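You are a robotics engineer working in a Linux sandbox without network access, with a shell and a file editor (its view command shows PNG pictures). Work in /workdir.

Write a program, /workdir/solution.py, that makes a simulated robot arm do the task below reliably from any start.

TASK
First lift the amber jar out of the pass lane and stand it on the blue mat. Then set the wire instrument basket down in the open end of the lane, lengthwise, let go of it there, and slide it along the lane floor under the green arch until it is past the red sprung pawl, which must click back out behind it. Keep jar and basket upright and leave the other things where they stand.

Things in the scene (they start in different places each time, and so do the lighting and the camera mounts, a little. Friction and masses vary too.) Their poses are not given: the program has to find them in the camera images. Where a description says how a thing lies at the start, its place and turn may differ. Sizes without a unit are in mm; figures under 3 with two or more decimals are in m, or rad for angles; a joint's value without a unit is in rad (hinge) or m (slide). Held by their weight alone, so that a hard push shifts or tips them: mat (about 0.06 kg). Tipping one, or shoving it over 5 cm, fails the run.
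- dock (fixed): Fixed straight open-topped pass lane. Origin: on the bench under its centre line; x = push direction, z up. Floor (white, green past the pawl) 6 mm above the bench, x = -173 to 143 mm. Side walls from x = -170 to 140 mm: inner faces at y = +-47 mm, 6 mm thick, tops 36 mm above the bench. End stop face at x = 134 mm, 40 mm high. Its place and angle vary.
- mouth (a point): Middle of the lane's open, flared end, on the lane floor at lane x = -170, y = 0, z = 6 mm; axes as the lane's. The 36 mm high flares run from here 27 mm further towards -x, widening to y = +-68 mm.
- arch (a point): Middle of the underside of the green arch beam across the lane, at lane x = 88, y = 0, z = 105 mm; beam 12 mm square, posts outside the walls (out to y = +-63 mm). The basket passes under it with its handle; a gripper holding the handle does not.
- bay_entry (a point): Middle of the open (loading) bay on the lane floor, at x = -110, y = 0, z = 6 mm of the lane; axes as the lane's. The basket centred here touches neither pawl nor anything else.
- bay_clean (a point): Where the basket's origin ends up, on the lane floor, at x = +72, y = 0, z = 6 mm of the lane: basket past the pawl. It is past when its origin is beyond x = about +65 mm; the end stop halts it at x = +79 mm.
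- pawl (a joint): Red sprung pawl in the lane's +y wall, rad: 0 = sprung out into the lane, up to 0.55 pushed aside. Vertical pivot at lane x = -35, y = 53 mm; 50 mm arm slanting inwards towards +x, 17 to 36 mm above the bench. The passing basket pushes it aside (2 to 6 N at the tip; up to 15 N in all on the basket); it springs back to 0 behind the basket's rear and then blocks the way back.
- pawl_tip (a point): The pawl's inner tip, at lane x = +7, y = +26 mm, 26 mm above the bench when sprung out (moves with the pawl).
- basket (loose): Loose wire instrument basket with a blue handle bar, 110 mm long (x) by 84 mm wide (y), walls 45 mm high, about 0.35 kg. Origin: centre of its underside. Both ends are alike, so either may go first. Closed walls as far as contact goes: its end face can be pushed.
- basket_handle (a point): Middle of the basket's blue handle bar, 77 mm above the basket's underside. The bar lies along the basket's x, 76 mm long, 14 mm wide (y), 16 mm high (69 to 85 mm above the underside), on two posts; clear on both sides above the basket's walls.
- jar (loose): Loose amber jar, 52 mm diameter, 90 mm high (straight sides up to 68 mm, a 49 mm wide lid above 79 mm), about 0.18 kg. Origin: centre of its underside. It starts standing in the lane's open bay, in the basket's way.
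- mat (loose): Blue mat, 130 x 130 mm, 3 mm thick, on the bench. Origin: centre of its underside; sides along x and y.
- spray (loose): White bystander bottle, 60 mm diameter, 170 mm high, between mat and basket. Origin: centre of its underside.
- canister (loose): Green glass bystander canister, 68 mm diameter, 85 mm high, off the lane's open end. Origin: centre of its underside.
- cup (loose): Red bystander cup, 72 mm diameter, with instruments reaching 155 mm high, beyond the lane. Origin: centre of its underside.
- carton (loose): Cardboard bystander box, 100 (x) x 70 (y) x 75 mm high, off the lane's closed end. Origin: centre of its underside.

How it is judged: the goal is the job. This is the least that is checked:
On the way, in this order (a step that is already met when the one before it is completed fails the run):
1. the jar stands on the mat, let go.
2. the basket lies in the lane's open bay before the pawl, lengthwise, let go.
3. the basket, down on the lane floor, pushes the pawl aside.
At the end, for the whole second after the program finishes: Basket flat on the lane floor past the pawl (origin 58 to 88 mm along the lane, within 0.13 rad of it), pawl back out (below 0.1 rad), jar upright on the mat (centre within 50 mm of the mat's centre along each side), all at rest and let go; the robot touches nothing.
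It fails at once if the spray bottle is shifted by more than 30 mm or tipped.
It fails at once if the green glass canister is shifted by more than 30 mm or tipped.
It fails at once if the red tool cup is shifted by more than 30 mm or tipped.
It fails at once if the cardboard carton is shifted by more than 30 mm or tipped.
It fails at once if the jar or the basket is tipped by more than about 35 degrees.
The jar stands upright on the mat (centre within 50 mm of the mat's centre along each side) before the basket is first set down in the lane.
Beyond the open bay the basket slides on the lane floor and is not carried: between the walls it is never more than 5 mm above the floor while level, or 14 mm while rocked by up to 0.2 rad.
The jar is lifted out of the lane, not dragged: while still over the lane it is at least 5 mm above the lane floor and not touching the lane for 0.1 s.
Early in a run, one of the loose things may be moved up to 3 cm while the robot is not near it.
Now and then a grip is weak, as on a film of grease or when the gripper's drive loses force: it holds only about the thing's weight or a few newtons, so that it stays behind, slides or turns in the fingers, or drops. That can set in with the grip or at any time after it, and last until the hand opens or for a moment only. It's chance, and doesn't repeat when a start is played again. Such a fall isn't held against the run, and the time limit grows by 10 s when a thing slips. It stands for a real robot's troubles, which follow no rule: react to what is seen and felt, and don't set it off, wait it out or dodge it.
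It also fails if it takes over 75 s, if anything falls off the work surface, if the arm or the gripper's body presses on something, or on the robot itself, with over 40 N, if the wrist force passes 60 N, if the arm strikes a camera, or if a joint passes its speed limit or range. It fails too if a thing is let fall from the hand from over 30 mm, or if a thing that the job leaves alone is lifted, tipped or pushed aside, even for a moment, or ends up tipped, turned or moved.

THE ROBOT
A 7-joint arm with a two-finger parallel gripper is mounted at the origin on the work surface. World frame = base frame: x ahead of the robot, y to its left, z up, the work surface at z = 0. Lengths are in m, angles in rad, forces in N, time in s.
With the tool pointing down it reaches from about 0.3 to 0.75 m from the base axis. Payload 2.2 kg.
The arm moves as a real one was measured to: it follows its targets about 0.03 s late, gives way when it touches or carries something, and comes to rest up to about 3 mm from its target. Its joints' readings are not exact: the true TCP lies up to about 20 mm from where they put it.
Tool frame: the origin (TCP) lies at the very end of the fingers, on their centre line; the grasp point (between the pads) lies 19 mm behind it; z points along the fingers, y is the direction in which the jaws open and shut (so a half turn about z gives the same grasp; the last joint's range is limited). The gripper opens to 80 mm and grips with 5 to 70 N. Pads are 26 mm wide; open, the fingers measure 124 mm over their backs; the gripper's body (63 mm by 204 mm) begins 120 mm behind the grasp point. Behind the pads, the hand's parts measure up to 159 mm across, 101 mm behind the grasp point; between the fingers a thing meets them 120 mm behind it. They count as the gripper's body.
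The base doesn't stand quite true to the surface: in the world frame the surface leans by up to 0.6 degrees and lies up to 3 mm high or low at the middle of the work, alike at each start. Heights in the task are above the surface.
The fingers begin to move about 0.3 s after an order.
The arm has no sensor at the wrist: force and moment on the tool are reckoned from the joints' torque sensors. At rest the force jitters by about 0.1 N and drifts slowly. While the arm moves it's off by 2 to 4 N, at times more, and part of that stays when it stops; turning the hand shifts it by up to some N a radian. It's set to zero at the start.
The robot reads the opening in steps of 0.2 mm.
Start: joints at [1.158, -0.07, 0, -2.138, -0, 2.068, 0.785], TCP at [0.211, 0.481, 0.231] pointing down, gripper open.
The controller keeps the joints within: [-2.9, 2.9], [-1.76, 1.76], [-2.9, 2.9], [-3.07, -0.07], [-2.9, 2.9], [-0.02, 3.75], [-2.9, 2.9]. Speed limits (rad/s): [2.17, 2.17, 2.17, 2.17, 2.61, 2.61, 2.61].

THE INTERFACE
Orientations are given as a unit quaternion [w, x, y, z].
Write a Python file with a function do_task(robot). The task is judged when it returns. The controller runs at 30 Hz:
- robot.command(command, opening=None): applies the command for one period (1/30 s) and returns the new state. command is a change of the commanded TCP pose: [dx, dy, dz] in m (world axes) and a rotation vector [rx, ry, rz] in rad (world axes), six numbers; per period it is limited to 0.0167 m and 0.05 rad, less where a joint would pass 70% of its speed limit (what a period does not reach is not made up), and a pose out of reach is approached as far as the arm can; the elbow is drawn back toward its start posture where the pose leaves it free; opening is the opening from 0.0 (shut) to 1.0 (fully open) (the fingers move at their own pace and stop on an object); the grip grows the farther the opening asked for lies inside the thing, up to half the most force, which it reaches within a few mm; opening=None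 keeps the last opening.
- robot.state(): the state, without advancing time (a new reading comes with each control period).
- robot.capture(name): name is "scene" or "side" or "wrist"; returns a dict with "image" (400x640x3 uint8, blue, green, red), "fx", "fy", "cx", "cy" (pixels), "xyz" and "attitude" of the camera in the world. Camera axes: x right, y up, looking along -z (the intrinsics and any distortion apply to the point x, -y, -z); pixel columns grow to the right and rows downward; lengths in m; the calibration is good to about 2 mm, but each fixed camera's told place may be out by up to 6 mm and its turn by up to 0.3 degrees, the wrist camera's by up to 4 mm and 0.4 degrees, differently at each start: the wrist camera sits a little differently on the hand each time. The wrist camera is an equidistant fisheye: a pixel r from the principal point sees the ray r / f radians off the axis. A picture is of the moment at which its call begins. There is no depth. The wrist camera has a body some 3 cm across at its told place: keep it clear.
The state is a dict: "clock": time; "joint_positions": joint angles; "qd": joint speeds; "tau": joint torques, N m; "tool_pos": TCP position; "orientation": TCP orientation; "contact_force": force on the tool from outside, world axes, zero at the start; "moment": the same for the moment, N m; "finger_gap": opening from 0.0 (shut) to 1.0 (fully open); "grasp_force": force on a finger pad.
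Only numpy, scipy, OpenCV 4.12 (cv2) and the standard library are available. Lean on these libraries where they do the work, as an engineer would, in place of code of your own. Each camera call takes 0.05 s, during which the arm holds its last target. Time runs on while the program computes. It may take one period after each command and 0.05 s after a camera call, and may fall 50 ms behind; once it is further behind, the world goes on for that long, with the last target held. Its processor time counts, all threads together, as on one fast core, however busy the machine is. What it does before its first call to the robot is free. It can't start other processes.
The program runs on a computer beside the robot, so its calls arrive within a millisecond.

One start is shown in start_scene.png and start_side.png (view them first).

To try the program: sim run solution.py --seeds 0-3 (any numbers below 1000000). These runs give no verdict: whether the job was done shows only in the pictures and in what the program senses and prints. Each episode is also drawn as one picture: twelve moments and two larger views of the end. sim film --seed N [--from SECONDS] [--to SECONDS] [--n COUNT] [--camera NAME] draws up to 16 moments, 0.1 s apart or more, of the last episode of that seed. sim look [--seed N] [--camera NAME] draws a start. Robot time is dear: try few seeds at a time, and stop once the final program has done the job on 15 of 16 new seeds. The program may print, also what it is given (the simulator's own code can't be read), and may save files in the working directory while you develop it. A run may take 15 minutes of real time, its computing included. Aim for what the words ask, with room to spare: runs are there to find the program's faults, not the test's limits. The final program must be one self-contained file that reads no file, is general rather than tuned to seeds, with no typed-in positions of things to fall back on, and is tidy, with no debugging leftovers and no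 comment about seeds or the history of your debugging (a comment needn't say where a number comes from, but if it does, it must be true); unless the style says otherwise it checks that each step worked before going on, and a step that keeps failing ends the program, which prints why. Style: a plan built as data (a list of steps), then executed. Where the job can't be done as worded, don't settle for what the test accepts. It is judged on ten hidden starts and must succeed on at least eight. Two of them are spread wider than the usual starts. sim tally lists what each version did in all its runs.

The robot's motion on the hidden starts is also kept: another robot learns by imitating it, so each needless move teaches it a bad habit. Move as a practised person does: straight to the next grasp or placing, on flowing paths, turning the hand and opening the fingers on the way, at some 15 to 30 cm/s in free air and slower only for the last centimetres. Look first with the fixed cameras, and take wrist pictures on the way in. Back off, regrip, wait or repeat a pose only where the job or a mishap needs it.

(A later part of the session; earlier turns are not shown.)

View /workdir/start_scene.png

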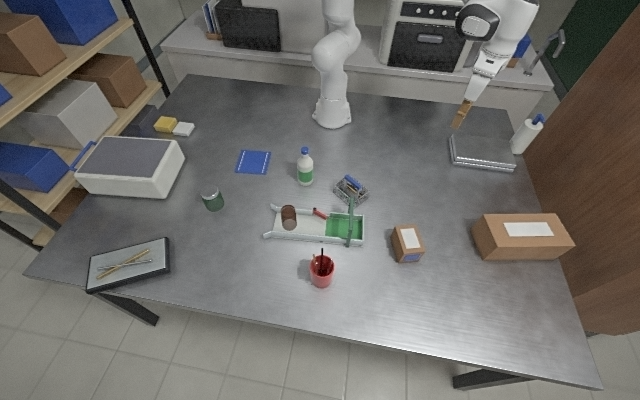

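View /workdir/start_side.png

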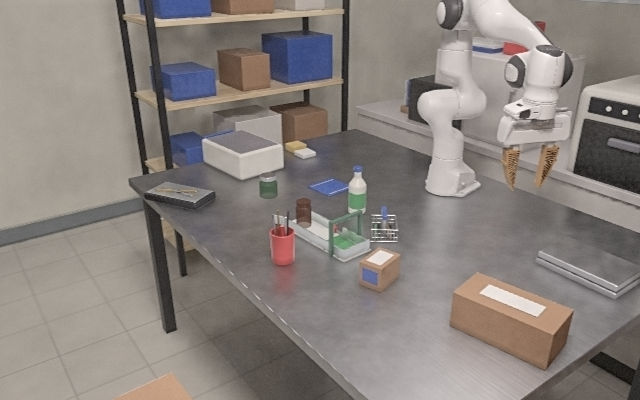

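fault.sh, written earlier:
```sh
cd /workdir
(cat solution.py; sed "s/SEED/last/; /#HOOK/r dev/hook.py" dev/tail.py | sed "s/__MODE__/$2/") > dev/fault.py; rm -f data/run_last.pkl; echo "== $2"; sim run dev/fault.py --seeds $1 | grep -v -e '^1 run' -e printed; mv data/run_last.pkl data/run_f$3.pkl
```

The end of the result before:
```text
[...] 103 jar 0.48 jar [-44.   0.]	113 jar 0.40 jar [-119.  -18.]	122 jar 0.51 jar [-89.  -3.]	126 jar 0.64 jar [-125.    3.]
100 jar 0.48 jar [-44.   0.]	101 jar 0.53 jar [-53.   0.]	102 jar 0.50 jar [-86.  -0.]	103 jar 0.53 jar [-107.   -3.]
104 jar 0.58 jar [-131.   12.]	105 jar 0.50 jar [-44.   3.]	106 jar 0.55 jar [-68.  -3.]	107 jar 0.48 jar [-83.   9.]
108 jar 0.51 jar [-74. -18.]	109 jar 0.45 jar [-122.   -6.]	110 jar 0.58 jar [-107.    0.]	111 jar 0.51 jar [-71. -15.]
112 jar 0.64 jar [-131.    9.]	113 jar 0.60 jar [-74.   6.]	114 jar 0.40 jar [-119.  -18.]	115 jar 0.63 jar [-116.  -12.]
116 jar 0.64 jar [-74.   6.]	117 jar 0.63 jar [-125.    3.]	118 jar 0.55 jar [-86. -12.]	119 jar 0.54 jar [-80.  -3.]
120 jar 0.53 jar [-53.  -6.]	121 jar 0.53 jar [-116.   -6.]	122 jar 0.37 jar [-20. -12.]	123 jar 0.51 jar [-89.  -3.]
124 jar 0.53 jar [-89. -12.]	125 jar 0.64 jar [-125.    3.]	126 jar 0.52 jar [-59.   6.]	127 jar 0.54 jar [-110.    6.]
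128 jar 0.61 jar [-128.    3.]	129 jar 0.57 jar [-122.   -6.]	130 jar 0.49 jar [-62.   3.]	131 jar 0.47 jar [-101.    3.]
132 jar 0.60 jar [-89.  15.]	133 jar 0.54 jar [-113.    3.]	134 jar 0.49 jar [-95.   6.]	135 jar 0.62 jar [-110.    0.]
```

```bash
cd /workdir; export OPENBLAS_NUM_THREADS=1; sed -i 's/open_bay = np.array(list(product(ticks(0.09, 3 \* MM), ticks(0.018, 3 \* MM), \[0.0\]))) @ lane.rot.T/open_bay = mm(*product(range(-170, 10, 3), range(-18, 19, 3), [6])) @ lane.rot.T/; s/search(model, lane @ Pose.level(BAY), views, open_bay)/search(model, lane, views, open_bay)/; s/^MIN_GRIP = 28.0/MIN_GRIP = 30.0/' solution.py; python3 dev/t10.py | grep -E '^12[0-3] '; F='grep -v -e see_in_hand -e drawn'; bash dev/fault.sh 2 wall:basket:9 D | $F | tail -n +11; bash dev/fault.sh 121 weak:jar:0 E | $F; bash dev/fault.sh 8 drop:jar:1 F | $F
```

```text
122 cup 0.68 car 0.46 mat 0.56 lan 0.35 spr 0.61 can 0.38 jar 0.51 bas 0.54 | L [ 605. -110.] 81 jar [-89.  -3.] spr [ 83. 187.] cup [268. -86.] b 23 [-1.5 -0.5 -2.5] 0.41
120 cup 0.61 car 0.44 mat 0.64 lan 0.33 spr 0.50 can 0.28 jar 0.53 bas 0.61 | L [575. -95.] 93 jar [-53.  -6.] spr [ 63. 187.] cup [ 149. -200.] b 56 [ 1.6  0.7 -0.9] 0.35
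121 cup 0.64 car 0.43 mat 0.62 lan 0.39 spr 0.59 can 0.36 jar 0.53 bas 0.51 | L [570.  26.] 93 jar [-116.   -6.] spr [-18. 155.] cup [  21. -169.] b 60 [-2.8  1.9  1.9] 0.36
122 cup 0.71 car 0.48 mat 0.65 lan 0.46 spr 0.63 can 0.47 jar 0.41 bas 0.70 | L [ 633. -114.] 80 jar [-17. -12.] spr [ 25. 230.] cup [  72. -148.] b 50 [-0.4 -1.   1.1] 0.34
123 cup 0.68 car 0.46 mat 0.56 lan 0.35 spr 0.61 can 0.38 jar 0.51 bas 0.54 | L [ 605. -110.] 81 jar [-89.  -3.] spr [ 83. 187.] cup [268. -86.] b 23 [-1.5 -0.5 -2.5] 0.39
      7.36 see jar True [372.1 240.8   5.4] 93.3 0.80 lane [ 76.  261.1   0. ]
    7.36 grasp the basket
      9.94 see basket True [ 502.4 -235.5    6. ] 88.5 0.64 lane [-364.3   28.6   -0. ]
    11.07 set the basket in the open bay
      12.84 see_lane [603.6 113.7   7.1] 78.4 0.32 off [7.6 6.2 7.3]
    Could not set the basket in the open bay: the basket met something 25 mm up.
    14.38 set the basket in the open bay
      15.78 see_lane [612.8 111.9   7.4] 78.2 0.61 off [7.6 6.2 7.3]
      17.02 see basket True [590.4   5.5  13.4] 77.3 0.79 lane [-108.8   -0.     6. ]
    17.02 push the basket past the pawl
      20.57 see basket True [625.6 162.2  13.4] 78.4 0.78 lane [51.8 -2.3  6. ]
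    Could not push the basket past the pawl: the basket stopped at 52 mm along the lane.
    20.57 push the basket past the pawl
      22.69 see basket True [630.7 188.5  13.4] 78.4 0.67 lane [78.7 -1.9  6. ]
    Done: the jar stands on the mat and the basket is latched behind the pawl.
== weak:jar:0
seed 121: ran (20.93 s, 0.33 s of it while the program computed)
  peaks (forces smoothed over 0.04 s; joint_speed as a share of its limit): {'wrist_N': 5.85, 'joint_speed': 0.38}
    0.00 find the things
    0.48 grasp the jar
      3.20 see_lane [583.4  24.9   8.3] 91.9 0.59 off [14.3 -0.9  8.1]
      3.20 see jar True [577.3 -92.5  14.7] 92.6 0.67 lane [-117.2   10.     6.2]
      3.72 see jar True [576.6 -92.8  14.5] 92.6 0.67 lane [-117.4   10.6    6. ]
      [inject weak]
    Could not grasp the jar: poor grip on the jar: 0 N at a gap of 52 mm.
    5.45 grasp the jar
      5.50 see jar True [577.6 -93.4  14.5] 92.6 0.63 lane [-118.1    9.7    6. ]
    6.17 stand the jar on the mat
      8.40 see mat True [380.9 239.3   5.1] 9.7 0.73 lane [221.1 195.1   0.1]
      9.72 see jar True [380.5 238.9   4.9] 92.6 0.77 lane [220.7 195.5  -0. ]
    9.72 grasp the basket
      12.00 see basket True [ 435.1 -191.2    7. ] 57.7 0.76 lane [-211.   155.5    0.2]
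    13.17 set the basket in the open bay
      14.73 see_lane [583.   23.7   8.3] 91.9 0.61 off [14.3 -0.9  8.1]
      15.92 see basket True [586.5 -86.   14.6] 91.5 0.76 lane [-109.7    0.2    6. ]
    15.92 push the basket past the pawl
      19.63 see basket True [582.7 102.1  14.1] 91.8 0.66 lane [78.4 -2.5  6. ]
    Done: the jar stands on the mat and the basket is latched behind the pawl.
== drop:jar:1
seed 8: ran (21.82 s, 0.49 s of it while the program computed)
  peaks (forces smoothed over 0.04 s; joint_speed as a share of its limit): {'wrist_N': 6.96, 'joint_speed': 0.36}
    0.00 find the things
    0.64 grasp the jar
      2.99 see_lane [549.5 133.6   7.8] 97.2 0.55 off [ 9.2 10.4  7.6]
      2.99 see jar True [567.6  23.5  14.1] 98.5 0.64 lane [-111.5   -4.2    6. ]
      3.58 see jar True [566.7  23.4  14.1] 98.5 0.65 lane [-111.5   -3.2    6. ]
    4.54 stand the jar on the mat
      [inject drop]
    Could not stand the jar on the mat: the grip on the jar gave way.
    6.08 grasp the jar
      6.12 see jar True [570.5  23.3  14.1] 98.5 0.64 lane [-112.1   -7.     6. ]
    7.22 stand the jar on the mat
      8.82 see mat True [ 514.2 -167.9    7.7] 9.3 0.69 lane [-294.6   72.9    0. ]
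      10.01 see jar True [ 514.4 -168.3    7.7] 98.5 0.76 lane [-295.    72.8   -0. ]
    10.01 grasp the basket
      12.46 see basket True [361.6 260.7   5.6] 106.7 0.73 lane [149.8 170.5   0.1]
    13.59 set the basket in the open bay
      15.56 see_lane [549.4 132.6   7.8] 97.2 0.59 off [ 9.2 10.4  7.6]
      16.77 see basket True [562.6  22.1  14.1] 96.2 0.71 lane [-111.2    0.8    6. ]
    16.77 push the basket past the pawl
      20.52 see basket True [541.  209.1  13.6] 96.8 0.64 lane [77.  -1.3  6. ]
    Done: the jar stands on the mat and the basket is latched behind the pawl.
```

```bash
cd /workdir; export OPENBLAS_NUM_THREADS=1; PYTHONPATH=dev python3 - <<'E'
from ed import Ed
e=Ed()
e.rep("        return self.length + 4000 * self.length * crowding(self.points(along), self.rots(along), moving, standing).mean()\n",
'''        points = self.points(along)
        radius = np.linalg.norm(points[:, :2], axis=1)
        strain = (radius - np.clip(radius, *EASY_REACH)) ** 2
        return self.length * (1 + 4000 * (crowding(points, self.rots(along), moving, standing) + strain).mean())
''')
e.rep('''        squared = np.min([np.minimum(speed_limit(self.length - along), CRUISE) ** 2,
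''','''        # A stretched arm needs more joint speed for the same tool speed.
        cruise = np.interp(np.linalg.norm(self.points(along)[:, :2], axis=1), (0.66, 0.78), (CRUISE, 0.15))
        squared = np.min([np.minimum(speed_limit(self.length - along), cruise) ** 2,
''')
e.rep("LAST_JOINT_RANGE =","EASY_REACH = (0.32, 0.74)     # m from the base axis\nLAST_JOINT_RANGE =")
e.save()
E
cat > dev/t13.py <<'E'
from lib import *
for s in (2,3,8,9,10,11,103,113,122,126,'fE','fF'):
    V=wrist(s); o=[]
    for n in ('spray','cup'):
        r=Fake(); r.c=V[2].c; j=Job(r); j.things=V[-1].things
        sc,p=find_near(MODELS[n],j.resting(j.things[n]),[V[2]],.04); o.append('%s %.2f %s'%(n,sc,((p.pos-j.things[n].pos)[:2]*1000).round()))
    print(s,*o,{n:[((v.things[n].pos-V[2].things[n].pos)[:2]*1000).round().tolist() for v in (V[3],V[5])] for n in V[2].things if n not in('jar','lane') and max(np.linalg.norm(v.things[n].pos-V[2].things[n].pos) for v in (V[3],V[5]))>.003})
E
python3 dev/t13.py; cat solution.py | sed -n 1,330p
```

```bash
cd /workdir; sed -n '330,$p' solution.py | head -c 29000; awk 'length>120' solution.py
```

```text
2 spray 0.53 [-11.  -5.] cup 0.70 [-0. -2.] {'mat': [[0.0, 0.0], [-20.0, -1.0]], 'basket': [[7.0, 27.0], [7.0, 27.0]]}
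3 spray 0.38 [ 8. -3.] cup 0.18 [-20. -36.] {'mat': [[-20.0, 0.0], [-17.0, -2.0]]}
8 spray 0.47 [ 2. -5.] cup 0.74 [ 8. -1.] {'mat': [[17.0, 5.0], [14.0, -4.0]]}
9 spray 0.48 [-12.  -2.] cup 0.71 [-6.  5.] {'mat': [[-12.0, 19.0], [-16.0, 11.0]]}
10 spray 0.60 [ 2. -3.] cup 0.63 [12. -4.] {'mat': [[0.0, 0.0], [5.0, -11.0]], 'basket': [[-15.0, 10.0], [-15.0, 10.0]]}
11 spray 0.54 [-6.  2.] cup 0.10 [-40. -20.] {'mat': [[0.0, 0.0], [6.0, -21.0]]}
103 spray 0.28 [17.  2.] cup 0.74 [18.  7.] {'mat': [[0.0, 0.0], [4.0, 5.0]], 'basket': [[0.0, 0.0], [15.0, 20.0]]}
113 spray 0.34 [-7.  4.] cup 0.57 [-3. 11.] {'mat': [[0.0, 0.0], [-5.0, 5.0]], 'basket': [[16.0, 24.0], [16.0, 24.0]]}
122 spray 0.54 [-3.  5.] cup 0.00 [-40. -40.] {'mat': [[0.0, 0.0], [-4.0, 9.0]], 'basket': [[0.0, 0.0], [-25.0, 1.0]]}
126 spray 0.56 [-2.  0.] cup 0.69 [6. 2.] {'basket': [[11.0, 14.0], [11.0, 14.0]]}
fE spray 0.61 [-19.   0.] cup 0.73 [-8.  8.] {'basket': [[31.0, 6.0], [31.0, 6.0]]}
fF spray 0.46 [ 2. -2.] cup 0.74 [8. 2.] {'mat': [[17.0, 5.0], [17.0, 5.0]]}
"""Clear the jar from the pass lane, load the basket, and push it past the pawl.

The fixed cameras find everything first. Wrist pictures taken on the way in then place each thing
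in the frame of the arm's own readings, which cancels their error. The job is the list PLAN at the
end of the file; every step is checked, and a failed one says where the plan is taken up again.
"""
from collections import Counter
from dataclasses import dataclass, replace
from itertools import product
from typing import Callable

import cv2
import numpy as np
from scipy import ndimage
from scipy.interpolate import BSpline, make_interp_spline
from scipy.spatial import ConvexHull
from scipy.spatial.distance import cdist
from scipy.spatial.transform import Rotation

cv2.setNumThreads(1)

MM = 1e-3
UP = np.array([0.0, 0.0, 1.0])


class StepFailed(Exception):
    """A step did not do what it should; the message says why."""


class JobLost(Exception):
    """Something has happened that no further try can mend."""


# ------------------------------------------------------------------ geometry

def mm(*values):
    return np.array(values, float) * MM


def wrap(angle, period=2 * np.pi):
    return (angle + period / 2) % period - period / 2


def unit(vectors):
    return vectors / (np.linalg.norm(vectors, axis=-1, keepdims=True) + 1e-12)


def turn(rotvec):
    return Rotation.from_rotvec(rotvec).as_matrix()


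def rotvec_between(start, end):
    return Rotation.from_matrix(end @ start.T).as_rotvec()


@dataclass(frozen=True)
class Pose:
    pos: np.ndarray
    rot: np.ndarray

    @staticmethod
    def from_quat(pos, quat):
        return Pose(np.array(pos, float), Rotation.from_quat(np.roll(quat, -1)).as_matrix())

    @staticmethod
    def level(pos, yaw=0.0):
        return Pose(np.array(pos, float), turn(yaw * UP))

    @property
    def yaw(self):
        return np.arctan2(self.rot[1, 0], self.rot[0, 0])

    def world(self, points):
        return points @ self.rot.T + self.pos

    def local(self, points):
        return (points - self.pos) @ self.rot

    def shifted(self, offset):
        return Pose(self.pos + offset, self.rot)

    def turned(self, rotvec, pivot):
        rot = turn(rotvec)
        return Pose(pivot + rot @ (self.pos - pivot), rot @ self.rot)

    def inverse(self):
        return Pose(-self.pos @ self.rot, self.rot.T)

    def __matmul__(self, other):
        return Pose(self.world(other.pos), self.rot @ other.rot)


# ------------------------------------------------------- what things look like

BLUE, GREEN, RED, TAN, DARK, GREY = range(6)   # GREY edges are steps in brightness, either way round


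def solid(vertices, colour, spacing):
    """Samples along the edges of a convex solid given in mm.

    A row holds the point, the normals of the two faces that meet there, and the colour.
    """
    hull = ConvexHull(vertices)
    normals = hull.equations[:, :3]
    rows = []
    for face, neighbours in enumerate(hull.neighbors):
        for other in neighbours[neighbours > face]:
            if normals[face] @ normals[other] < 0.9999:
                a, b = hull.points[np.intersect1d(hull.simplices[face], hull.simplices[other])]
                count = round(np.linalg.norm(b - a) / spacing)
                rows += [[*(a + (b - a) * (k + 0.5) / count) * MM, *normals[face], *normals[other], colour]
                         for k in range(count)]
    return np.array(rows)


def prism(corners, heights, colour, spacing=6.0):
    return solid([(x, y, z) for x, y in corners for z in heights], colour, spacing)


def box(xs, ys, heights, colour, spacing=6.0):
    return prism(product(xs, ys), heights, colour, spacing)


def cylinder(radius, heights, colour, spacing=6.0):
    angles = np.linspace(0, 2 * np.pi, round(2 * np.pi * radius / spacing), endpoint=False)
    return prism(radius * np.c_[np.cos(angles), np.sin(angles)], heights, colour, spacing)


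def finger(side):
    """One finger of the fully open hand, in the tool frame."""
    sections = ((-1, 1), (45, 24.8), (80, 34.6), (120, 40.5))   # distance behind the TCP, thickness
    return solid([(x, side * (41 + y), -back) for back, thickness in sections
                  for x in (-12.5, 12.5) for y in (0, thickness)], TAN, 3)


@dataclass(frozen=True)
class Model:
    edges: np.ndarray       # edge samples of its parts, the most striking part first
    centre: np.ndarray      # middle of that part
    symmetry: float = 0.0   # turn after which it looks the same; 0 if it is round
    screens: tuple = ()     # boxes (low corner, high corner) of its own that hide edges
    tinted: bool = False    # clear, so that it also darkens what lies behind it

    def only(self, rows):
        return replace(self, edges=self.edges[rows])

    def sparse(self):
        return self.only(slice(None, None, 2))

    def coloured(self):
        return self.only(self.edges[:, -1] != GREY)


FINGERS = Model(np.vstack([finger(1), finger(-1)]), np.zeros(3))
BODY_EDGE = np.linspace(mm(18, -130, -139), mm(18, 130, -139), 27)   # of the gripper, as the wrist camera sees it
FLARE_CORNERS = [(-170, 47), (-197, 68), (-193.3, 72.7), (-166.3, 51.7)]
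PAWL_CORNERS = [(-29.6, 46.4), (6.8, 25.4), (9.8, 30.6), (-26.6, 51.6)]
PAWL = Model(prism(PAWL_CORNERS, (17, 36), RED, 4), mm(-10, 38, 26))
LANE = Model(np.vstack([box((10, 133), (-46, 46), (5.9, 6), GREEN),
                        box((82, 94), (-63, 63), (105, 117), GREEN),
                        box((82, 94), (-63, 63), (105, 117), GREY, 4),
                        box((-170, 140), (-53, -47), (35.9, 36), GREY),
                        box((-170, -43), (47, 53), (35.9, 36), GREY),
                        box((20, 140), (47, 53), (35.9, 36), GREY),
                        box((-173, -172.9), (-42, 42), (5.9, 6), GREY, 4),
                        box((10, 10.1), (-42, 24), (5.9, 6), GREY, 4),
                        *(prism(np.multiply(FLARE_CORNERS, (1, side)), (35.9, 36), GREY, 4) for side in (-1, 1)),
                        prism(PAWL_CORNERS, (17, 36), GREY, 3),
                        PAWL.edges]),
             mm(72, 0, 6), 2 * np.pi,
             ((mm(-170, -52.5, 0), mm(140, -47.5, 35)), (mm(20, 47.5, 0), mm(140, 52.5, 35)),
              (mm(134, -53, 0), mm(140, 53, 40)), (mm(83, -62, 106), mm(93, 62, 116))))
MODELS = {
    "cup": Model(cylinder(36, (0, 95), RED), mm(0, 0, 50)),
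    "carton": Model(box((-50, 50), (-35, 35), (0, 75), TAN, 8), mm(0, 0, 40), np.pi),
    "mat": Model(box((-65, 65), (-65, 65), (0, 3), BLUE, 8), mm(0, 0, 3), np.pi / 2),
    "lane": LANE,
    "spray": Model(np.vstack([cylinder(30, (20, 75), GREEN, 8), cylinder(15, (152, 170), BLUE, 3)]), mm(0, 0, 25)),
    "canister": Model(cylinder(34, (0, 60), GREEN), mm(0, 0, 15)),
    "jar": Model(cylinder(25.5, (0, 89), RED, 4), mm(0, 0, 65), tinted=True),
    "basket": Model(box((-37.6, 37.6), (-6.8, 6.8), (70, 84), BLUE, 3), mm(0, 0, 77), np.pi),   # its rounded handle
}


# --------------------------------------------------------------------- vision

BENCH_GRID = np.mgrid[0.16:0.92:0.008, -0.56:0.56:0.008, 0:1].T[0]   # the bench in front of the robot
MIN_CONTRAST = 6.0       # grey levels
MIN_MATCH = 0.3          # of an outline that counts as seen
SURE_MATCH = 0.48        # the same after a wide search
MIN_FIXED_MATCH = 0.15   # the same for the first look, where things are small and may lie in glare


class View:
    """One picture: its camera, and how blue, green, red, tan, dark and bright each pixel is."""

    def __init__(self, shot, fisheye=False):
        told = Pose.from_quat(shot["xyz"], shot["attitude"])
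        self.pose = Pose(told.pos, told.rot * [1, -1, -1])
        self.focal = np.float32([shot["fx"], shot["fy"]])
        self.principal = np.float32([shot["cx"], shot["cy"]])
        self.fisheye = fisheye
        image = np.float32(shot["image"])
        self.clear = np.ones(image.shape[:2], np.uint8)
        pixels = self.project(BENCH_GRID[::3, ::3])
        bench = cv2.remap(image, pixels, None, cv2.INTER_NEAREST)[self.sees(pixels)] + 1
        tints = np.median(bench / bench.mean(1, keepdims=True), axis=0)
        b, g, r = (channel / tint for channel, tint in zip(cv2.split(image), tints))
        blue, green, red = (np.maximum(one - np.maximum(*others), 0)
                            for one, *others in ((b, g, r), (g, r, b), (r, b, g)))
        # Blue counts against red, as the clear jar shows on the mat only as less blue.
        self.colours = [blue, green, red - blue, np.maximum(r - b, 0) / 2, -40 * np.log(b + 5), (b + g + r) / 6]

    def project(self, points):
        x, y, z = np.float32(self.pose.rot.T @ points.reshape(-1, 3).T - (self.pose.pos @ self.pose.rot)[:, None])
        if self.fisheye:
            off_axis = np.sqrt(x * x + y * y) + 1e-12
            scale = np.arctan2(off_axis, z) / off_axis
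        else:
            scale = 1 / z
        pixels = [centre + focal * scale * value for centre, focal, value in zip(self.principal, self.focal, (x, y))]
        return np.stack(pixels, -1).reshape(*points.shape[:-1], 2)

    def read(self, pixels, colour):
        """Strength of colour[i] at pixels[:, i]."""
        values = np.zeros(pixels.shape[:2], np.float32)
        for c in np.unique(colour):
            values[:, colour == c] = cv2.remap(self.colours[c], np.float32(pixels[:, colour == c]), None,
                                               cv2.INTER_LINEAR, borderMode=cv2.BORDER_REPLICATE)
        return values

    def contrast(self, pixels, step, colour):
        """How clearly (0 to 1) the colour ends between a step inside and a step outside the pixels."""
        outer = self.read(pixels + step, colour)
        fall = np.maximum(self.read(pixels - step, colour) - outer, 0)
        return fall / (fall + np.maximum(outer, 0) + MIN_CONTRAST)

    def sees(self, pixels):
        if not pixels.size:
            return np.zeros(pixels.shape[:-1], bool)
        table = np.float32(pixels).reshape(len(pixels), -1, 2)
        return cv2.remap(self.clear, table, None, cv2.INTER_NEAREST).reshape(pixels.shape[:-1]) > 0

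    def hide(self, points):
        """Leave out what lies behind a convex solid."""
        hull = cv2.convexHull(np.int32(self.project(points)))
        cv2.fillConvexPoly(self.clear, hull, 0)
        cv2.polylines(self.clear, [hull], True, 0, 7)

    def hide_below(self, points):
        """Leave out the part of the picture under a line that crosses it."""
        line = np.int32(self.project(points))
        cv2.fillPoly(self.clear, [np.vstack([line, line[::-1] + np.int32([0, len(self.clear)])])], 0)

    def outline(self, model, pose):
        """World points on the model's outline, their outward directions in the picture, their colours."""
        points, face_a, face_b, colour = np.split(model.edges, [3, 6, 9], axis=1)
        sight = pose.local(self.pose.pos) - points
        keep = ((sight * face_a).sum(1) > 0) != ((sight * face_b).sum(1) > 0)
        for low, high in model.screens:
            t0, t1 = (low - points) / (sight + 1e-12), (high - points) / (sight + 1e-12)
            keep &= np.minimum(t0, t1).max(1).clip(0) > np.maximum(t0, t1).min(1)
        outward = unit(np.cross(np.cross(face_a[keep], face_b[keep]), sight[keep]))
        outward *= np.sign((outward * (face_a + face_b)[keep]).sum(1, keepdims=True))
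        world = pose.world(points[keep])
        normals = unit(self.project(pose.world(points[keep] + MM * outward)) - self.project(world))
        return world, normals, colour[keep, 0].astype(int)


def match(model, pose, views, offsets=np.zeros((1, 3))):
    """How well (0 to 1) the outline of the coloured parts lies on colour edges, for each offset of the pose."""
    total, count = np.zeros(len(offsets)), np.full(len(offsets), 8.0)
    for view in views:
        points, normals, colour = view.outline(model.coloured(), pose)
        pixels = view.project(points + offsets[:, None])
        step = normals * (4.0 if view.fisheye else 2.0)
        quality = view.contrast(pixels, step, colour)
        if model.tinted:
            quality = np.sqrt(quality * view.contrast(pixels, 0.7 * step, np.full_like(colour, DARK)))
        seen = view.sees(pixels)
        total += (seen * quality).sum(1)
        count += seen.sum(1)
    return total / count


def sharpness(model, pose, views, offsets):
    """Like match, but for the edges in brightness, and only where they lie within a pixel."""
    total = np.zeros(len(offsets))
    for view in views:
        points, normals, colour = view.outline(model.only(model.edges[:, -1] == GREY), pose)
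        pixels = view.project(points + offsets[:, None])
        step = np.abs(view.read(pixels - normals, colour) - view.read(pixels + normals, colour))
        total += (view.sees(pixels) * step / (step + MIN_CONTRAST)).sum(1)
    return total


def ticks(reach, pitch):
    return np.arange(-round(reach / pitch), round(reach / pitch) + 1) * pitch


def square(reach, pitch):
    return np.array(list(product(ticks(reach, pitch), ticks(reach, pitch), [0.0])))


def search(model, guess, views, offsets, turns=(0.0,), score=match):
    """The best score, and its pose, among some offsets and turns of a guess."""
    results = []
    for angle in turns:
        pose = guess.turned(angle * UP, guess.world(model.centre))
        scores = score(model, pose, views, offsets)
        results.append((scores.max(), pose.shifted(offsets[scores.argmax()])))
    return max(results, key=lambda result: result[0])


def refine(model, guess, views, spread, reaches=(6, 4, 3, 2)):
    """Pull the outline onto the edges within some pixels' reach, by reweighted least squares.

    spread is how far the guess may be out: three lengths and three angles, in its own axes.
    """
    change, pose = np.zeros(6), guess
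    for reach in reaches:
        rows, errors = [], []
        for view in views:
            points, normals, colour = view.outline(model, pose)
            pixels = view.project(points)
            along = ticks(reach + 1, 0.25) * (1.0 if view.fisheye else 0.7)
            profiles = view.read(pixels + along[:, None, None] * normals, colour)
            fall = ndimage.gaussian_filter1d(profiles, 3, axis=0, order=1, mode="nearest") / (along[0] - along[1])
            fall = np.where(colour == GREY, np.abs(fall), fall)
            error = along[fall.argmax(0)]
```

```text
            error = along[fall.argmax(0)]
            found = (fall.max(0) > MIN_CONTRAST / 4) & view.sees(pixels + error[:, None] * normals)
            moved = view.project(points + MM * guess.rot.T[:, None])
            slope = ((moved - pixels) * normals).sum(2).T / MM
            rows.append(np.c_[slope, np.cross((points - pose.pos) @ guess.rot, slope)][found] * spread)
            errors.append(error[found])
        rows = np.vstack(rows)
        target = np.concatenate(errors) + rows @ change
        for scale in (reach / 2, reach / 3, reach / 4):
            weighted = rows.T / (1 + ((target - rows @ change) / scale) ** 2)
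            change = np.linalg.solve(weighted @ rows + np.eye(6), weighted @ target)
        pose = guess @ Pose((change * spread)[:3], turn((change * spread)[3:]))
    return pose


def settle(model, guess, views):
    """Refine the place and turn of a thing that stands at a known height; returns match and pose."""
    pose = refine(model.coloured(), guess, views, (0.02, 0.02, 0, 0, 0, 0.2 if model.symmetry else 0))
    before, after = (match(model, candidate, views)[0] for candidate in (guess, pose))
    return (after, pose) if after > 0.97 * before else (before, guess)


def find_near(model, guess, views, reach):
    """Search round a guess for a standing thing; returns match and pose."""
    turns = ticks(0.1 + 6 * reach, 0.1) if model.symmetry else (0.0,)
    _, pose = search(model.sparse(), guess, views, square(reach, 4 * MM), turns)
    return settle(model, pose, views)


def find_anywhere(model, views, allowed):
    """Search the allowed cells of the bench that show the thing's colour in the first view; returns match and pose."""
    cells = BENCH_GRID + model.centre[2] * UP
    strength = cv2.blur(views[0].colours[int(model.edges[0, -1])], (3, 3))
    strength = cv2.remap(strength, views[0].project(cells), None, cv2.INTER_LINEAR)
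    patches = strength > np.clip(0.3 * ndimage.maximum_filter(strength, 5), MIN_CONTRAST, 2 * MIN_CONTRAST)
    labels, count = ndimage.label(ndimage.binary_dilation(ndimage.binary_fill_holes(patches)) & allowed)
    if not count:
        return 0.0, None
    turns = np.arange(0, model.symmetry, np.pi / 12) if model.symmetry else (0.0,)
    results = []
    for label in range(1, count + 1):
        spots = cells[labels == label]
        middle = spots.mean(0)
        results.append(search(model.sparse(), Pose.level(middle - model.centre), views, spots - middle, turns))
    return settle(model, max(results, key=lambda result: result[0])[1], views)


def align_lane(guess, view):
    """Line the lane up with its walls in a fixed camera's picture: its coloured parts tell its turn poorly."""
    return search(LANE.sparse(), guess, [view], square(0.015, 3 * MM), ticks(0.3, 0.025), sharpness)[1]


def measure_lane(guess, view):
    """The lane's pose, height included, from a wrist picture; returns match and pose."""
    _, pose = search(LANE.sparse(), guess, [view], square(0.04, 5 * MM), ticks(0.06, 0.06))
    _, pose = settle(LANE, pose, [view])
    # The walls mirror the floor and show as several parallel edges. The right ones are picked by
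    # trying heights along the line of sight, each with small shifts and turns.
    sight = view.pose.pos - pose.world(mm(10, 0, 6))
    axes = np.array([pose.rot[:, 1], sight / sight[2]])
    offsets = np.array(list(product(ticks(4 * MM, MM), ticks(0.024, 3 * MM)))) @ axes
    _, pose = search(LANE.sparse(), pose, [view], offsets, ticks(0.04, 0.008), sharpness)
    pose = refine(LANE, pose, [view], (0.005, 0.005, 0.002, 0.008, 0.008, 0.01), (1.5, 1.5))
    return match(LANE, pose, [view])[0], pose


# ---------------------------------------------------------------- keeping clear

# Things and hand as level discs. Things: x, y, height of the top, radius. Hand: x, y, z, radius.
DISCS = {name: np.array(discs, float) * MM for name, discs in {
    "cup": [(0, 0, 160, 52)],
    "carton": [(x, 0, 80, 50) for x in (-25, 25)],
    "mat": [(0, 0, 3, 65)],
    "lane": ([(x, y, 40, 8) for x in range(-170, 141, 20) for y in (-50, 50)]
             + [(88, y, 117, 11) for y in range(-57, 58, 19)] + [(137, y, 40, 8) for y in (-25, 0, 25)]
             + [(-192, -66, 36, 8), (-192, 66, 36, 8), (-35, 53, 52, 6), (0, 32, 36, 10)]),
    "spray": [(0, 0, 175, 34)],
    "canister": [(0, 0, 90, 42)],
    "jar": [(0, 0, 90, 26)],
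    "basket": [(x, y, 45, 32) for x in (-32, 32) for y in (-20, 20)] + [(x, 0, 85, 10) for x in (-30, -10, 10, 30)],
}.items()}
ROOM = 25 * MM         # wanted between anything that travels and anything that stands
CLOSE_ROOM = 10 * MM   # the same where the hand works slowly


def hand_discs(gap):
    sections = ((-8, 3, 0, 6), (8, 3, 0, 6), (0, 12, 20, 16), (0, 20, 55, 22))
    fingers = [(x, side * (gap / MM / 2 + out), -back, radius)
               for side in (-1, 1) for x, out, back, radius in sections]
    body = [(x, y, -139, 15) for x in (-17, 17) for y in (-88, 88)] + [(0, y, -139, 36) for y in (-50, 0, 50)]
    camera = [(67, 17, -168, 22)]
    return np.array(fingers + body + camera, float) * MM


def placed(discs, pose):
    return np.c_[pose.world(discs[:, :3]), discs[:, 3]]


def crowding(points, rots, moving, standing, wanted=ROOM):
    """For each tool pose, the sum over the standing discs of the squared lack of room."""
    centres = (points[:, None] + moving[:, :3] @ rots.transpose(0, 2, 1)).reshape(-1, 3)
    beside = cdist(centres[:, :2], standing[:, :2]) - standing[:, 3] - np.tile(moving[:, 3], len(points))[:, None]
    above = centres[:, 2:] - standing[:, 2]
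    room = np.maximum(beside, above).reshape(len(points), len(moving), -1).min(1)
    return (np.maximum(wanted - room, 0) ** 2).sum(1)


# ---------------------------------------------------------------------- paths

PERIOD = 1 / 30
CRUISE, CREEP = 0.27, 0.025   # m/s in free air, and where a touch is expected
ACCELERATION = 0.7            # m/s^2
SWING_RATE = 1.0              # rad/s about the vertical
LEAN_RATE = 0.45              # rad/s about a level axis, which moves the whole forearm
ECHO = 0.17                   # s; part of each move comes half a swing of the arm late, which damps the swing
EASY_REACH = (0.32, 0.74)     # m from the base axis
LAST_JOINT_RANGE = 2.65       # rad either way, with a margin


def pointing_down(pos, heading):
    return Pose(np.array(pos, float), turn(heading * UP) * [1, -1, -1])


def bearing(pose):
    return np.arctan2(pose.pos[1], pose.pos[0])


def last_joint(pose):
    """About where the last joint stands when the tool points down at this pose."""
    return wrap(np.pi / 4 + bearing(pose) - pose.yaw)


def curve(controls, count):
    """A smooth curve from the first control point to the last that cuts the corners between."""
    knots = np.r_[0, 0, np.linspace(0, 1, len(controls) - 1), 1, 1]
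    return BSpline(knots, np.array(controls), 2)(np.linspace(0, 1, count))


def distances(points):
    return np.r_[0, np.linalg.norm(np.diff(points, axis=0), axis=1).cumsum()]


class Path:
    """A line for the TCP. The hand turns on the way, except on the first `lead` and the last `tail` metres."""

    def __init__(self, start, vias, goal, lead=0.0, tail=0.0):
        points = np.vstack([start.pos, *vias, goal.pos])
        along = distances(points) + 1e-7 * np.arange(len(points))
        self.start, self.goal, self.lead, self.tail = start, goal, lead, tail
        self.length = along[-1]
        self.points = make_interp_spline(along, points, k=1)
        swing = bearing(goal) - bearing(start) - last_joint(goal) + last_joint(start)
        self.swing = swing * UP
        self.lean = rotvec_between(turn(self.swing) @ start.rot, goal.rot)

    def turned_share(self, along):
        share = np.clip((along - self.lead) / max(self.length - self.lead - self.tail, 1e-6), 0, 1)
        return share * share * (3 - 2 * share)

    def rots(self, along):
        share = self.turned_share(along)[..., None]
        return turn(share * self.lean) @ turn(share * self.swing) @ self.start.rot

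    def cost(self, moving, standing):
        along = np.linspace(self.lead, self.length - self.tail, 30)
        points = self.points(along)
        radius = np.linalg.norm(points[:, :2], axis=1)
        strain = (radius - np.clip(radius, *EASY_REACH)) ** 2
        return self.length * (1 + 4000 * (crowding(points, self.rots(along), moving, standing) + strain).mean())

    def timetable(self, speed_limit):
        """Times and distances along the path, from rest to rest; speed_limit is a function of the distance left."""
        along, pitch = np.linspace(0, self.length, 8 + int(self.length / (2 * MM)), retstep=True)
        smooth = ndimage.gaussian_filter1d(np.gradient(self.points(along), pitch, axis=0), 3, axis=0, order=1)
        bend = np.linalg.norm(smooth, axis=1) / pitch + 1e-6
        turning_time = np.linalg.norm(self.swing / SWING_RATE + self.lean / LEAN_RATE)
        time_per_metre = np.gradient(self.turned_share(along), pitch) * turning_time + 1e-6
        # A stretched arm needs more joint speed for the same tool speed.
        cruise = np.interp(np.linalg.norm(self.points(along)[:, :2], axis=1), (0.66, 0.78), (CRUISE, 0.15))
        squared = np.min([np.minimum(speed_limit(self.length - along), cruise) ** 2,
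                          ACCELERATION / bend, time_per_metre ** -2], axis=0)
        squared[[0, -1]] = 0
        speed = np.sqrt((squared + 2 * ACCELERATION * np.abs(along - along[:, None])).min(1))
        return np.r_[0, (2 * pitch / (speed[1:] + speed[:-1])).cumsum()], along


def transit(start, goal, rise, drop, moving, standing):
    """The shortest roomy arc that leaves straight up for `rise` and arrives straight down for `drop`."""
    first, last = start.pos + rise * UP, goal.pos + drop * UP
    rounding = min(0.035, np.linalg.norm((last - first)[:2]) / 2) * UP
    head = [first, first + rounding] if rise else [first]
    span = last + rounding - head[-1]
    sideways = unit(np.cross(UP, span))
    paths = []
    for bulge, lift in product(ticks(0.09, 0.045), (0, 0.03, 0.06, 0.1, 0.15)):
        middle = [head[-1] + share * span + bulge * sideways + lift * UP for share in (0.25, 0.75)]
        paths.append(Path(start, curve([*head, *middle, last + rounding, last], 100), goal, rise, drop))
    best, lowest = None, np.inf
    for path in sorted(paths, key=lambda path: path.length):
        if path.length < lowest and (cost := path.cost(moving, standing)) < lowest:
            best, lowest = path, cost
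    return best


def no_limit(left):
    return np.full_like(left, CRUISE)


def easing_in(creep=0.0):
    """A speed limit that comes down to a creep, and keeps it for the last `creep` metres."""
    return lambda left: CREEP + 6.0 * np.maximum(left - creep, 0)


# ------------------------------------------------------------------------ arm

MAX_GAP = 80 * MM
MAX_FORCE = 30.0   # N on the tool
BRAKING = 0.7      # share of the speed kept each period in a sudden stop


class Arm:
    """The robot's motion, fingers and cameras."""

    def __init__(self, robot):
        self.robot = robot
        self.state = robot.state()
        self.target = self.pose
        self.velocity = np.zeros(3)
        self.camera_error = Pose.level(np.zeros(3))

    @property
    def pose(self):
        return Pose.from_quat(self.state["tool_pos"], self.state["orientation"])

    @property
    def gap(self):
        return self.state["finger_gap"] * MAX_GAP

    @property
    def grip(self):
        return self.state["grasp_force"]

    @property
    def force(self):
        return np.array(self.state["contact_force"])

    def step(self, target=None, gap=None):
        target = target or self.target
        change = np.r_[target.pos - self.target.pos, rotvec_between(self.target.rot, target.rot)]
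        self.state = self.robot.command(change, None if gap is None else gap / MAX_GAP)
        self.target, self.velocity = target, change[:3] / PERIOD

    def wait_for(self, condition, seconds):
        deadline = self.state["clock"] + seconds
        while not condition() and self.state["clock"] < deadline:
            self.step()
        return condition()

    def brake(self):
        while np.linalg.norm(self.velocity) > 2 * CREEP:
            self.step(self.target.shifted(BRAKING * self.velocity * PERIOD))

    def braking_way(self):
        return self.velocity * PERIOD * BRAKING / (1 - BRAKING)

    def follow(self, path, speed_limit=easing_in(), gaps=(), looks=(), until=lambda left: False):
        """Move along a path; returns whether until(distance left) ended the move.

        gaps are (distance left, finger gap to order). looks are (distance left, function); where
        the function returns a better goal, the rest of the path is eased over to it.
        """
        times, along = path.timetable(speed_limit)
        gaps, looks = list(gaps), list(looks)
        wanted, eased, applied = np.zeros((3, 6))
        time, pace = 0.0, 1.0
        while time < times[-1] + ECHO or np.linalg.norm((wanted - applied)[:3]) > MM / 2:
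            time += pace * PERIOD
            done = np.interp([time, time - ECHO], times, along) @ [0.65, 0.35]
            left = path.length - done
            eased += 0.3 * (wanted - eased)
            applied += 0.3 * (eased - applied)
            behind = np.linalg.norm((wanted - applied)[:2]) if left < path.tail + 0.02 else 0.0
            pace += 0.4 * (1 / (1 + (behind / (8 * MM)) ** 2) - pace)
            self.step(Pose(path.points(done) + applied[:3], turn(applied[3:]) @ path.rots(done)),
                      gaps.pop(0)[1] if gaps and left <= gaps[0][0] else None)
            if until(left):
                return True
            if np.linalg.norm(self.force) > MAX_FORCE and self.force @ self.velocity < 0:
                raise StepFailed("the hand ran into something")
            if looks and left <= looks[0][0] and (goal := looks.pop(0)[1]()):
                wanted = np.r_[goal.pos - path.goal.pos, rotvec_between(path.goal.rot, goal.rot)]
        return False

    def fixed_views(self):
        return [View(self.robot.capture(name)) for name in ("scene", "side")]

    def calibrate_camera(self):
        """Find how the wrist camera really sits from where it sees the open fingers."""
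        view = View(self.robot.capture("wrist"), fisheye=True)
        view.hide_below(self.pose.world(BODY_EDGE))
        _, seen = search(FINGERS, self.pose, [view], square(4 * MM, 2 * MM))
        seen = refine(FINGERS, seen, [view], np.full(6, 0.003))
        if match(FINGERS, seen, [view])[0] > MIN_MATCH:
            self.camera_error = view.pose.inverse() @ self.pose @ seen.inverse() @ view.pose

    def wrist_view(self):
        """A wrist picture with the hand itself left out."""
        self.state = self.robot.state()
        view = View(self.robot.capture("wrist"), fisheye=True)
        view.pose = view.pose @ self.camera_error
        view.hide_below(self.pose.world(BODY_EDGE))
        for side in (-1, 1):
            points = FINGERS.edges[side * FINGERS.edges[:, 1] > 0, :3]
            view.hide(self.pose.world(points - [0, side * (MAX_GAP - self.gap) / 2, 0]))
        return view


# ------------------------------------------------------------------------ job

@dataclass(frozen=True)
class Hold:
    """How a thing is held from above."""
    height: float    # of the TCP above its underside
    top: float       # of the thing above its underside
    width: float     # finger gap as read with the pads squeezed on it
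    opening: float   # of the fingers going on and coming off
    weight: float    # N


HOLDS = {"jar": Hold(*mm(42, 90, 49, 80), 1.8), "basket": Hold(*mm(55, 85, 11, 42), 3.4)}
MIN_GRIP = 30.0         # N on a pad; a weak or sliding grip reads less
MIN_SLIDE = 11 * MM     # in the fingers; the wrist camera cannot tell less from none
MAX_HANG = 18 * MM      # a thing that touches down higher than this is not on its place
TOUCH = 3.0             # N beyond a thing's weight that tell it has been set down
OVERSHOOT = 12 * MM     # how far a setting down is aimed below where the touch is expected
OVER_WALLS = 40 * MM    # lift that takes a thing's underside from the lane floor to above the walls
OVER_RIM = 72 * MM      # height at which the finger tips pass over the rim of the basket in the lane
LANE_FLOOR = 6 * MM
BAY = mm(-110, 0, 6)
PAWL_PIVOT = mm(-35, 53, 0)
PUSH_REACH = 68 * MM    # from the TCP to the origin of the basket it pushes: half a pad and half a basket
PUSH_TO = 75 * MM       # lane x for the basket's origin: well past the pawl, just short of the end stop
PUSH_PITCH = 0.12       # the finger tips lead, so that they push low down on the basket


class Job:
    """What is known about the things, and the actions and checks that the plan is made of."""

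    def __init__(self, robot):
        self.arm = Arm(robot)
        self.sightings = {}          # name: match and pose in the fixed cameras
        self.things = {}             # name: pose in the frame of the arm's readings
        self.offset = np.zeros(3)    # from the first of these frames to the second
        self.lane_measured = False
        self.in_hand = None          # pose of the held thing in the tool frame

    # -- knowing where things are

    def standing(self, *left_out):
        return np.vstack([placed(DISCS[name], pose) for name, pose in self.things.items() if name not in left_out])

    def resting(self, pose):
        """The pose made level and put on whatever is under it: lane floor or bench."""
        lane = self.things["lane"]
        x, y, z = lane.local(pose.pos)
        support = LANE_FLOOR if -173 * MM < x < 143 * MM and abs(y) < 47 * MM else 0.0
        return Pose.level(pose.pos + (support - z) * UP, pose.yaw)

    def find(self, name, views):
        """Search the bench for a thing, away from others that could pass for it; returns match and pose."""
        free = np.ones(BENCH_GRID.shape[:2], bool)
        for other, (_, pose) in self.sightings.items():
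            if other not in (name, "mat", *HOLDS) and not (other == "lane" and name in HOLDS):
                apart = np.linalg.norm((BENCH_GRID - pose.world(MODELS[other].centre))[..., :2], axis=2)
                free &= apart > (0.085 if MODELS[other].symmetry else 0.055)
        results = [find_anywhere(MODELS[name], views, free)]
        if results[0][0] < MIN_MATCH:   # glare may have washed its colour out of the first picture
            results.append(find_anywhere(MODELS[name], views[::-1], free))
        return max(results, key=lambda result: result[0])

    def survey(self):
        views = self.arm.fixed_views()
        self.arm.calibrate_camera()
        self.sightings.clear()
        for name, model in MODELS.items():
            if name == "jar" and "lane" in self.things:
                lane = self.things["lane"]
                open_bay = mm(*product(range(-170, 10, 3), range(-18, 19, 3), [6])) @ lane.rot.T
                score, pose = search(model, lane, views, open_bay)
            else:
                score, pose = self.find(name, views)
            if score > MIN_FIXED_MATCH:
                pose = align_lane(pose, views[0]) if name == "lane" else pose
                self.sightings[name], self.things[name] = (score, pose), pose

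    def check_survey(self):
        if missing := {"lane", "jar", "mat", "basket", "spray", "cup"} - set(self.sightings):
            raise StepFailed(f"the fixed cameras do not show: {', '.join(sorted(missing))}")

    def notice_moves(self, *left_out):
        """Look again with the fixed cameras for loose things that have been moved."""
        views = self.arm.fixed_views()
        for name, (old_score, old) in self.sightings.items():
            if name not in ("lane", *left_out) and (stayed := match(MODELS[name], old, views)[0]) < 0.8 * old_score:
                score, pose = find_near(MODELS[name], old, views, 0.035)
                if score > max(0.6 * old_score, 1.25 * stayed):
                    self.sightings[name], self.things[name] = (score, pose), pose.shifted(self.offset)

    def see_lane(self, view):
        """Measure the lane; the first time, this also tells how far out the arm's readings are."""
        old = self.things["lane"]
        if self.lane_measured:
            lane = refine(LANE, old, [view], (0.001, 0.0002, 0, 0, 0, 0), (3, 2))
            if match(LANE, lane, [view])[0] > MIN_MATCH:
                self.things["lane"] = lane
            return
        score, lane = measure_lane(old, view)
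        if score > MIN_MATCH:
            self.offset = lane.world(LANE.centre) - old.world(LANE.centre)
            self.things = {name: pose.shifted(self.offset) for name, (_, pose) in self.sightings.items()}
            self.things["lane"], self.lane_measured = lane, True

    def see(self, name, view, reach):
        """Look for a standing thing near where it is thought to be; returns whether it is there."""
        score, pose = find_near(MODELS[name], self.resting(self.things[name]), [view], reach)
        if score > MIN_MATCH:
            self.things[name] = pose
        return score > MIN_MATCH

    def see_in_hand(self, name, view):
        """Measure how the held thing sits; returns how far it has slid down the fingers."""
        model, hold, tool = MODELS[name], HOLDS[name], self.arm.pose
        slides = np.outer(np.arange(-3 * MM, hold.top - hold.height + 10 * MM, 3 * MM), -UP)
        _, pose = search(model, tool @ self.in_hand, [view], slides)
        pose = refine(model, pose, [view], (0.0005, 0.001, 0.005, 0, 0, 0), (4, 3, 2))
        if match(model, pose, [view])[0] > MIN_MATCH:
            x, y, z = tool.local(pose.pos)
            self.in_hand = Pose(np.array([x, y, z if z > hold.height + MIN_SLIDE else hold.height]), self.in_hand.rot)
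        return self.in_hand.pos[2] - hold.height

    # -- choosing poses

    def along_lane(self, pos):
        """The tool pointing down with its jaws across the lane, the camera ahead if the last joint allows."""
        ahead, astern = (pointing_down(pos, self.things["lane"].yaw + flip) for flip in (0, np.pi))
        return ahead if abs(last_joint(ahead)) < LAST_JOINT_RANGE else astern

    def roomiest(self, pose, name):
        """For a round thing: the pose turned as little as leaves the open hand room."""
        moving, standing = hand_discs(HOLDS[name].opening), self.standing(name)
        tall = standing[standing[:, 2] > pose.pos[2] - 4 * MM]

        def cost(angle):
            turned = pose.turned(angle * UP, pose.pos)
            out_of_range = abs(last_joint(turned)) > LAST_JOINT_RANGE
            crowded = crowding(pose.pos[None], turned.rot[None], moving, tall, CLOSE_ROOM)[0]
            return abs(angle) + 100 * out_of_range + 20000 * crowded

        return pose.turned(min(ticks(1.5, 0.25), key=cost) * UP, pose.pos)

    def grasp_pose(self, name, like=None):
        """Where to hold a thing, turned like an earlier choice if there is one."""
        thing = self.resting(self.things[name])
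        pos = thing.pos + HOLDS[name].height * UP
        lengthwise = self.along_lane(pos)
        if not MODELS[name].symmetry:
            return Pose(pos, like.rot) if like else self.roomiest(lengthwise, name)
        if like:
            return pointing_down(pos, like.yaw + wrap(thing.yaw - like.yaw, np.pi))
        poses = [pointing_down(pos, thing.yaw + flip) for flip in (0, np.pi)]
        return min((pose for pose in poses if abs(last_joint(pose)) < LAST_JOINT_RANGE),
                   key=lambda pose: abs(last_joint(pose) - last_joint(lengthwise)))

    def rise_needed(self):
        """How far the finger tips must go straight up to clear what stands round them."""
        tips, standing = self.arm.target.pos, self.standing()
        near = np.linalg.norm(standing[:, :2] - tips[:2], axis=1) - standing[:, 3] < MAX_GAP / 2
        return np.max(standing[near, 2] + 5 * MM - tips[2], initial=0.0)

    # -- grasping and carrying

    def grasp(self, name):
        arm, hold = self.arm, HOLDS[name]
        goal = self.grasp_pose(name, like=arm.target)
        astride = (np.linalg.norm((goal.pos - arm.target.pos)[:2]) < 8 * MM
                   and abs(wrap(goal.yaw - arm.target.yaw)) < 0.15)
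        if astride and self.see(name, arm.wrist_view(), 0.015):
            arm.follow(Path(arm.target, [], self.grasp_pose(name, like=goal)), gaps=[(0.015, 0.0)])
        else:
            self.reach_for(name)
        self.notice_moves(name)
        arm.wait_for(lambda: arm.gap < hold.width + 4 * MM, 1.2)
        arm.wait_for(lambda: arm.grip > MIN_GRIP, 0.2)
        self.in_hand = pointing_down(hold.height * UP, 0.0)

    def reach_for(self, name):
        """Go to the grasp, correcting it from wrist pictures, and order the fingers shut on arriving."""
        arm, hold = self.arm, HOLDS[name]
        goal = self.grasp_pose(name)
        depth = hold.top - hold.height
        drop = depth + (0.02 if self.lane_measured else 0.08)   # the first look must take in the whole lane
        path = transit(arm.target, goal, self.rise_needed(), drop, hand_discs(MAX_GAP), self.standing())
        sure = False

        def look(last):
            nonlocal sure
            if sure:
                return None
            view, from_close = arm.wrist_view(), last or self.lane_measured
            if not self.lane_measured:
                self.see_lane(view)
            sure = self.lane_measured and self.see(name, view, 0.05) and from_close
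            if last and not sure:
                arm.brake()
                self.find_again(name)
                raise StepFailed(f"the {name} was not where it was expected")
            return self.grasp_pose(name, like=goal)

        arm.follow(path, gaps=[(path.length - path.lead, hold.opening), (0.015, 0.0)],
                   looks=[(drop + 0.05, lambda: look(False)), (depth + 0.035, lambda: look(True))])

    def check_grip(self, name):
        gap, force = self.arm.gap, self.arm.grip
        missed = abs(gap - HOLDS[name].width) > 6 * MM
        if missed or force < MIN_GRIP:
            self.release(name)
            if missed:
                self.find_again(name)
            raise StepFailed(f"poor grip on the {name}: {force:.0f} N at a gap of {gap / MM:.0f} mm")

    def release(self, name):
        self.things[name], self.in_hand = self.resting(self.arm.pose @ self.in_hand), None
        self.sightings.pop(name, None)
        self.arm.step(gap=HOLDS[name].opening)
        self.notice_moves()
        self.arm.wait_for(lambda: self.arm.gap > HOLDS[name].width + 16 * MM, 1.5)

    def has_dropped(self, name):
        return self.arm.grip < 2.0 and self.arm.gap < HOLDS[name].width - 3 * MM

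    def hanging_height(self):
        thing = self.arm.pose @ self.in_hand
        return max(thing.pos[2] - self.resting(thing).pos[2], 0.0)

    def touch_sensor(self, name, armed_within):
        """A function of the distance left that tells when the held thing has come down on something."""
        loads = [self.arm.force[2]]

        def touched(left):
            loads.append(self.arm.force[2])
            return left < armed_within and loads[-1] - np.median(loads) > HOLDS[name].weight + TOUCH

        return touched

    def put_down(self, name):
        """Stop, stand a badly held thing straight down, and let go, so that it can be gripped afresh."""
        arm = self.arm
        arm.brake()
        slide = 0.0 if self.has_dropped(name) else self.see_in_hand(name, arm.wrist_view())
        if self.hanging_height() > 2 * MM and not self.has_dropped(name):
            down = self.hanging_height() + min(slide + 4 * MM, OVERSHOOT)
            touched = self.touch_sensor(name, 2 * OVERSHOOT)
            arm.follow(Path(arm.target, [], arm.target.shifted(-down * UP)), easing_in(6 * MM),
                       until=lambda left: touched(left) or self.has_dropped(name))
        fell = self.has_dropped(name)
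        arm.brake()
        self.release(name)
        if fell:
            self.find_again(name)

    def find_again(self, name):
        """Look for a lost thing, from higher and higher up and at last with the fixed cameras."""
        arm = self.arm
        for height in (0.11, 0.24):
            rise = self.things["lane"].pos[2] + height - arm.target.pos[2]
            if rise > 0.01:
                arm.follow(Path(arm.target, [], arm.target.shifted(rise * UP)), no_limit)
            view = arm.wrist_view()
            if not self.lane_measured:
                self.see_lane(view)
            score, pose = find_near(MODELS[name], self.resting(self.things[name]), [view], 0.09)
            if score > SURE_MATCH:
                self.things[name] = pose
                return
        score, pose = self.find(name, arm.fixed_views())
        if score < SURE_MATCH:
            raise JobLost(f"the {name} is nowhere to be seen standing")
        self.things[name] = pose.shifted(self.offset)

    def carry(self, name, onto
```

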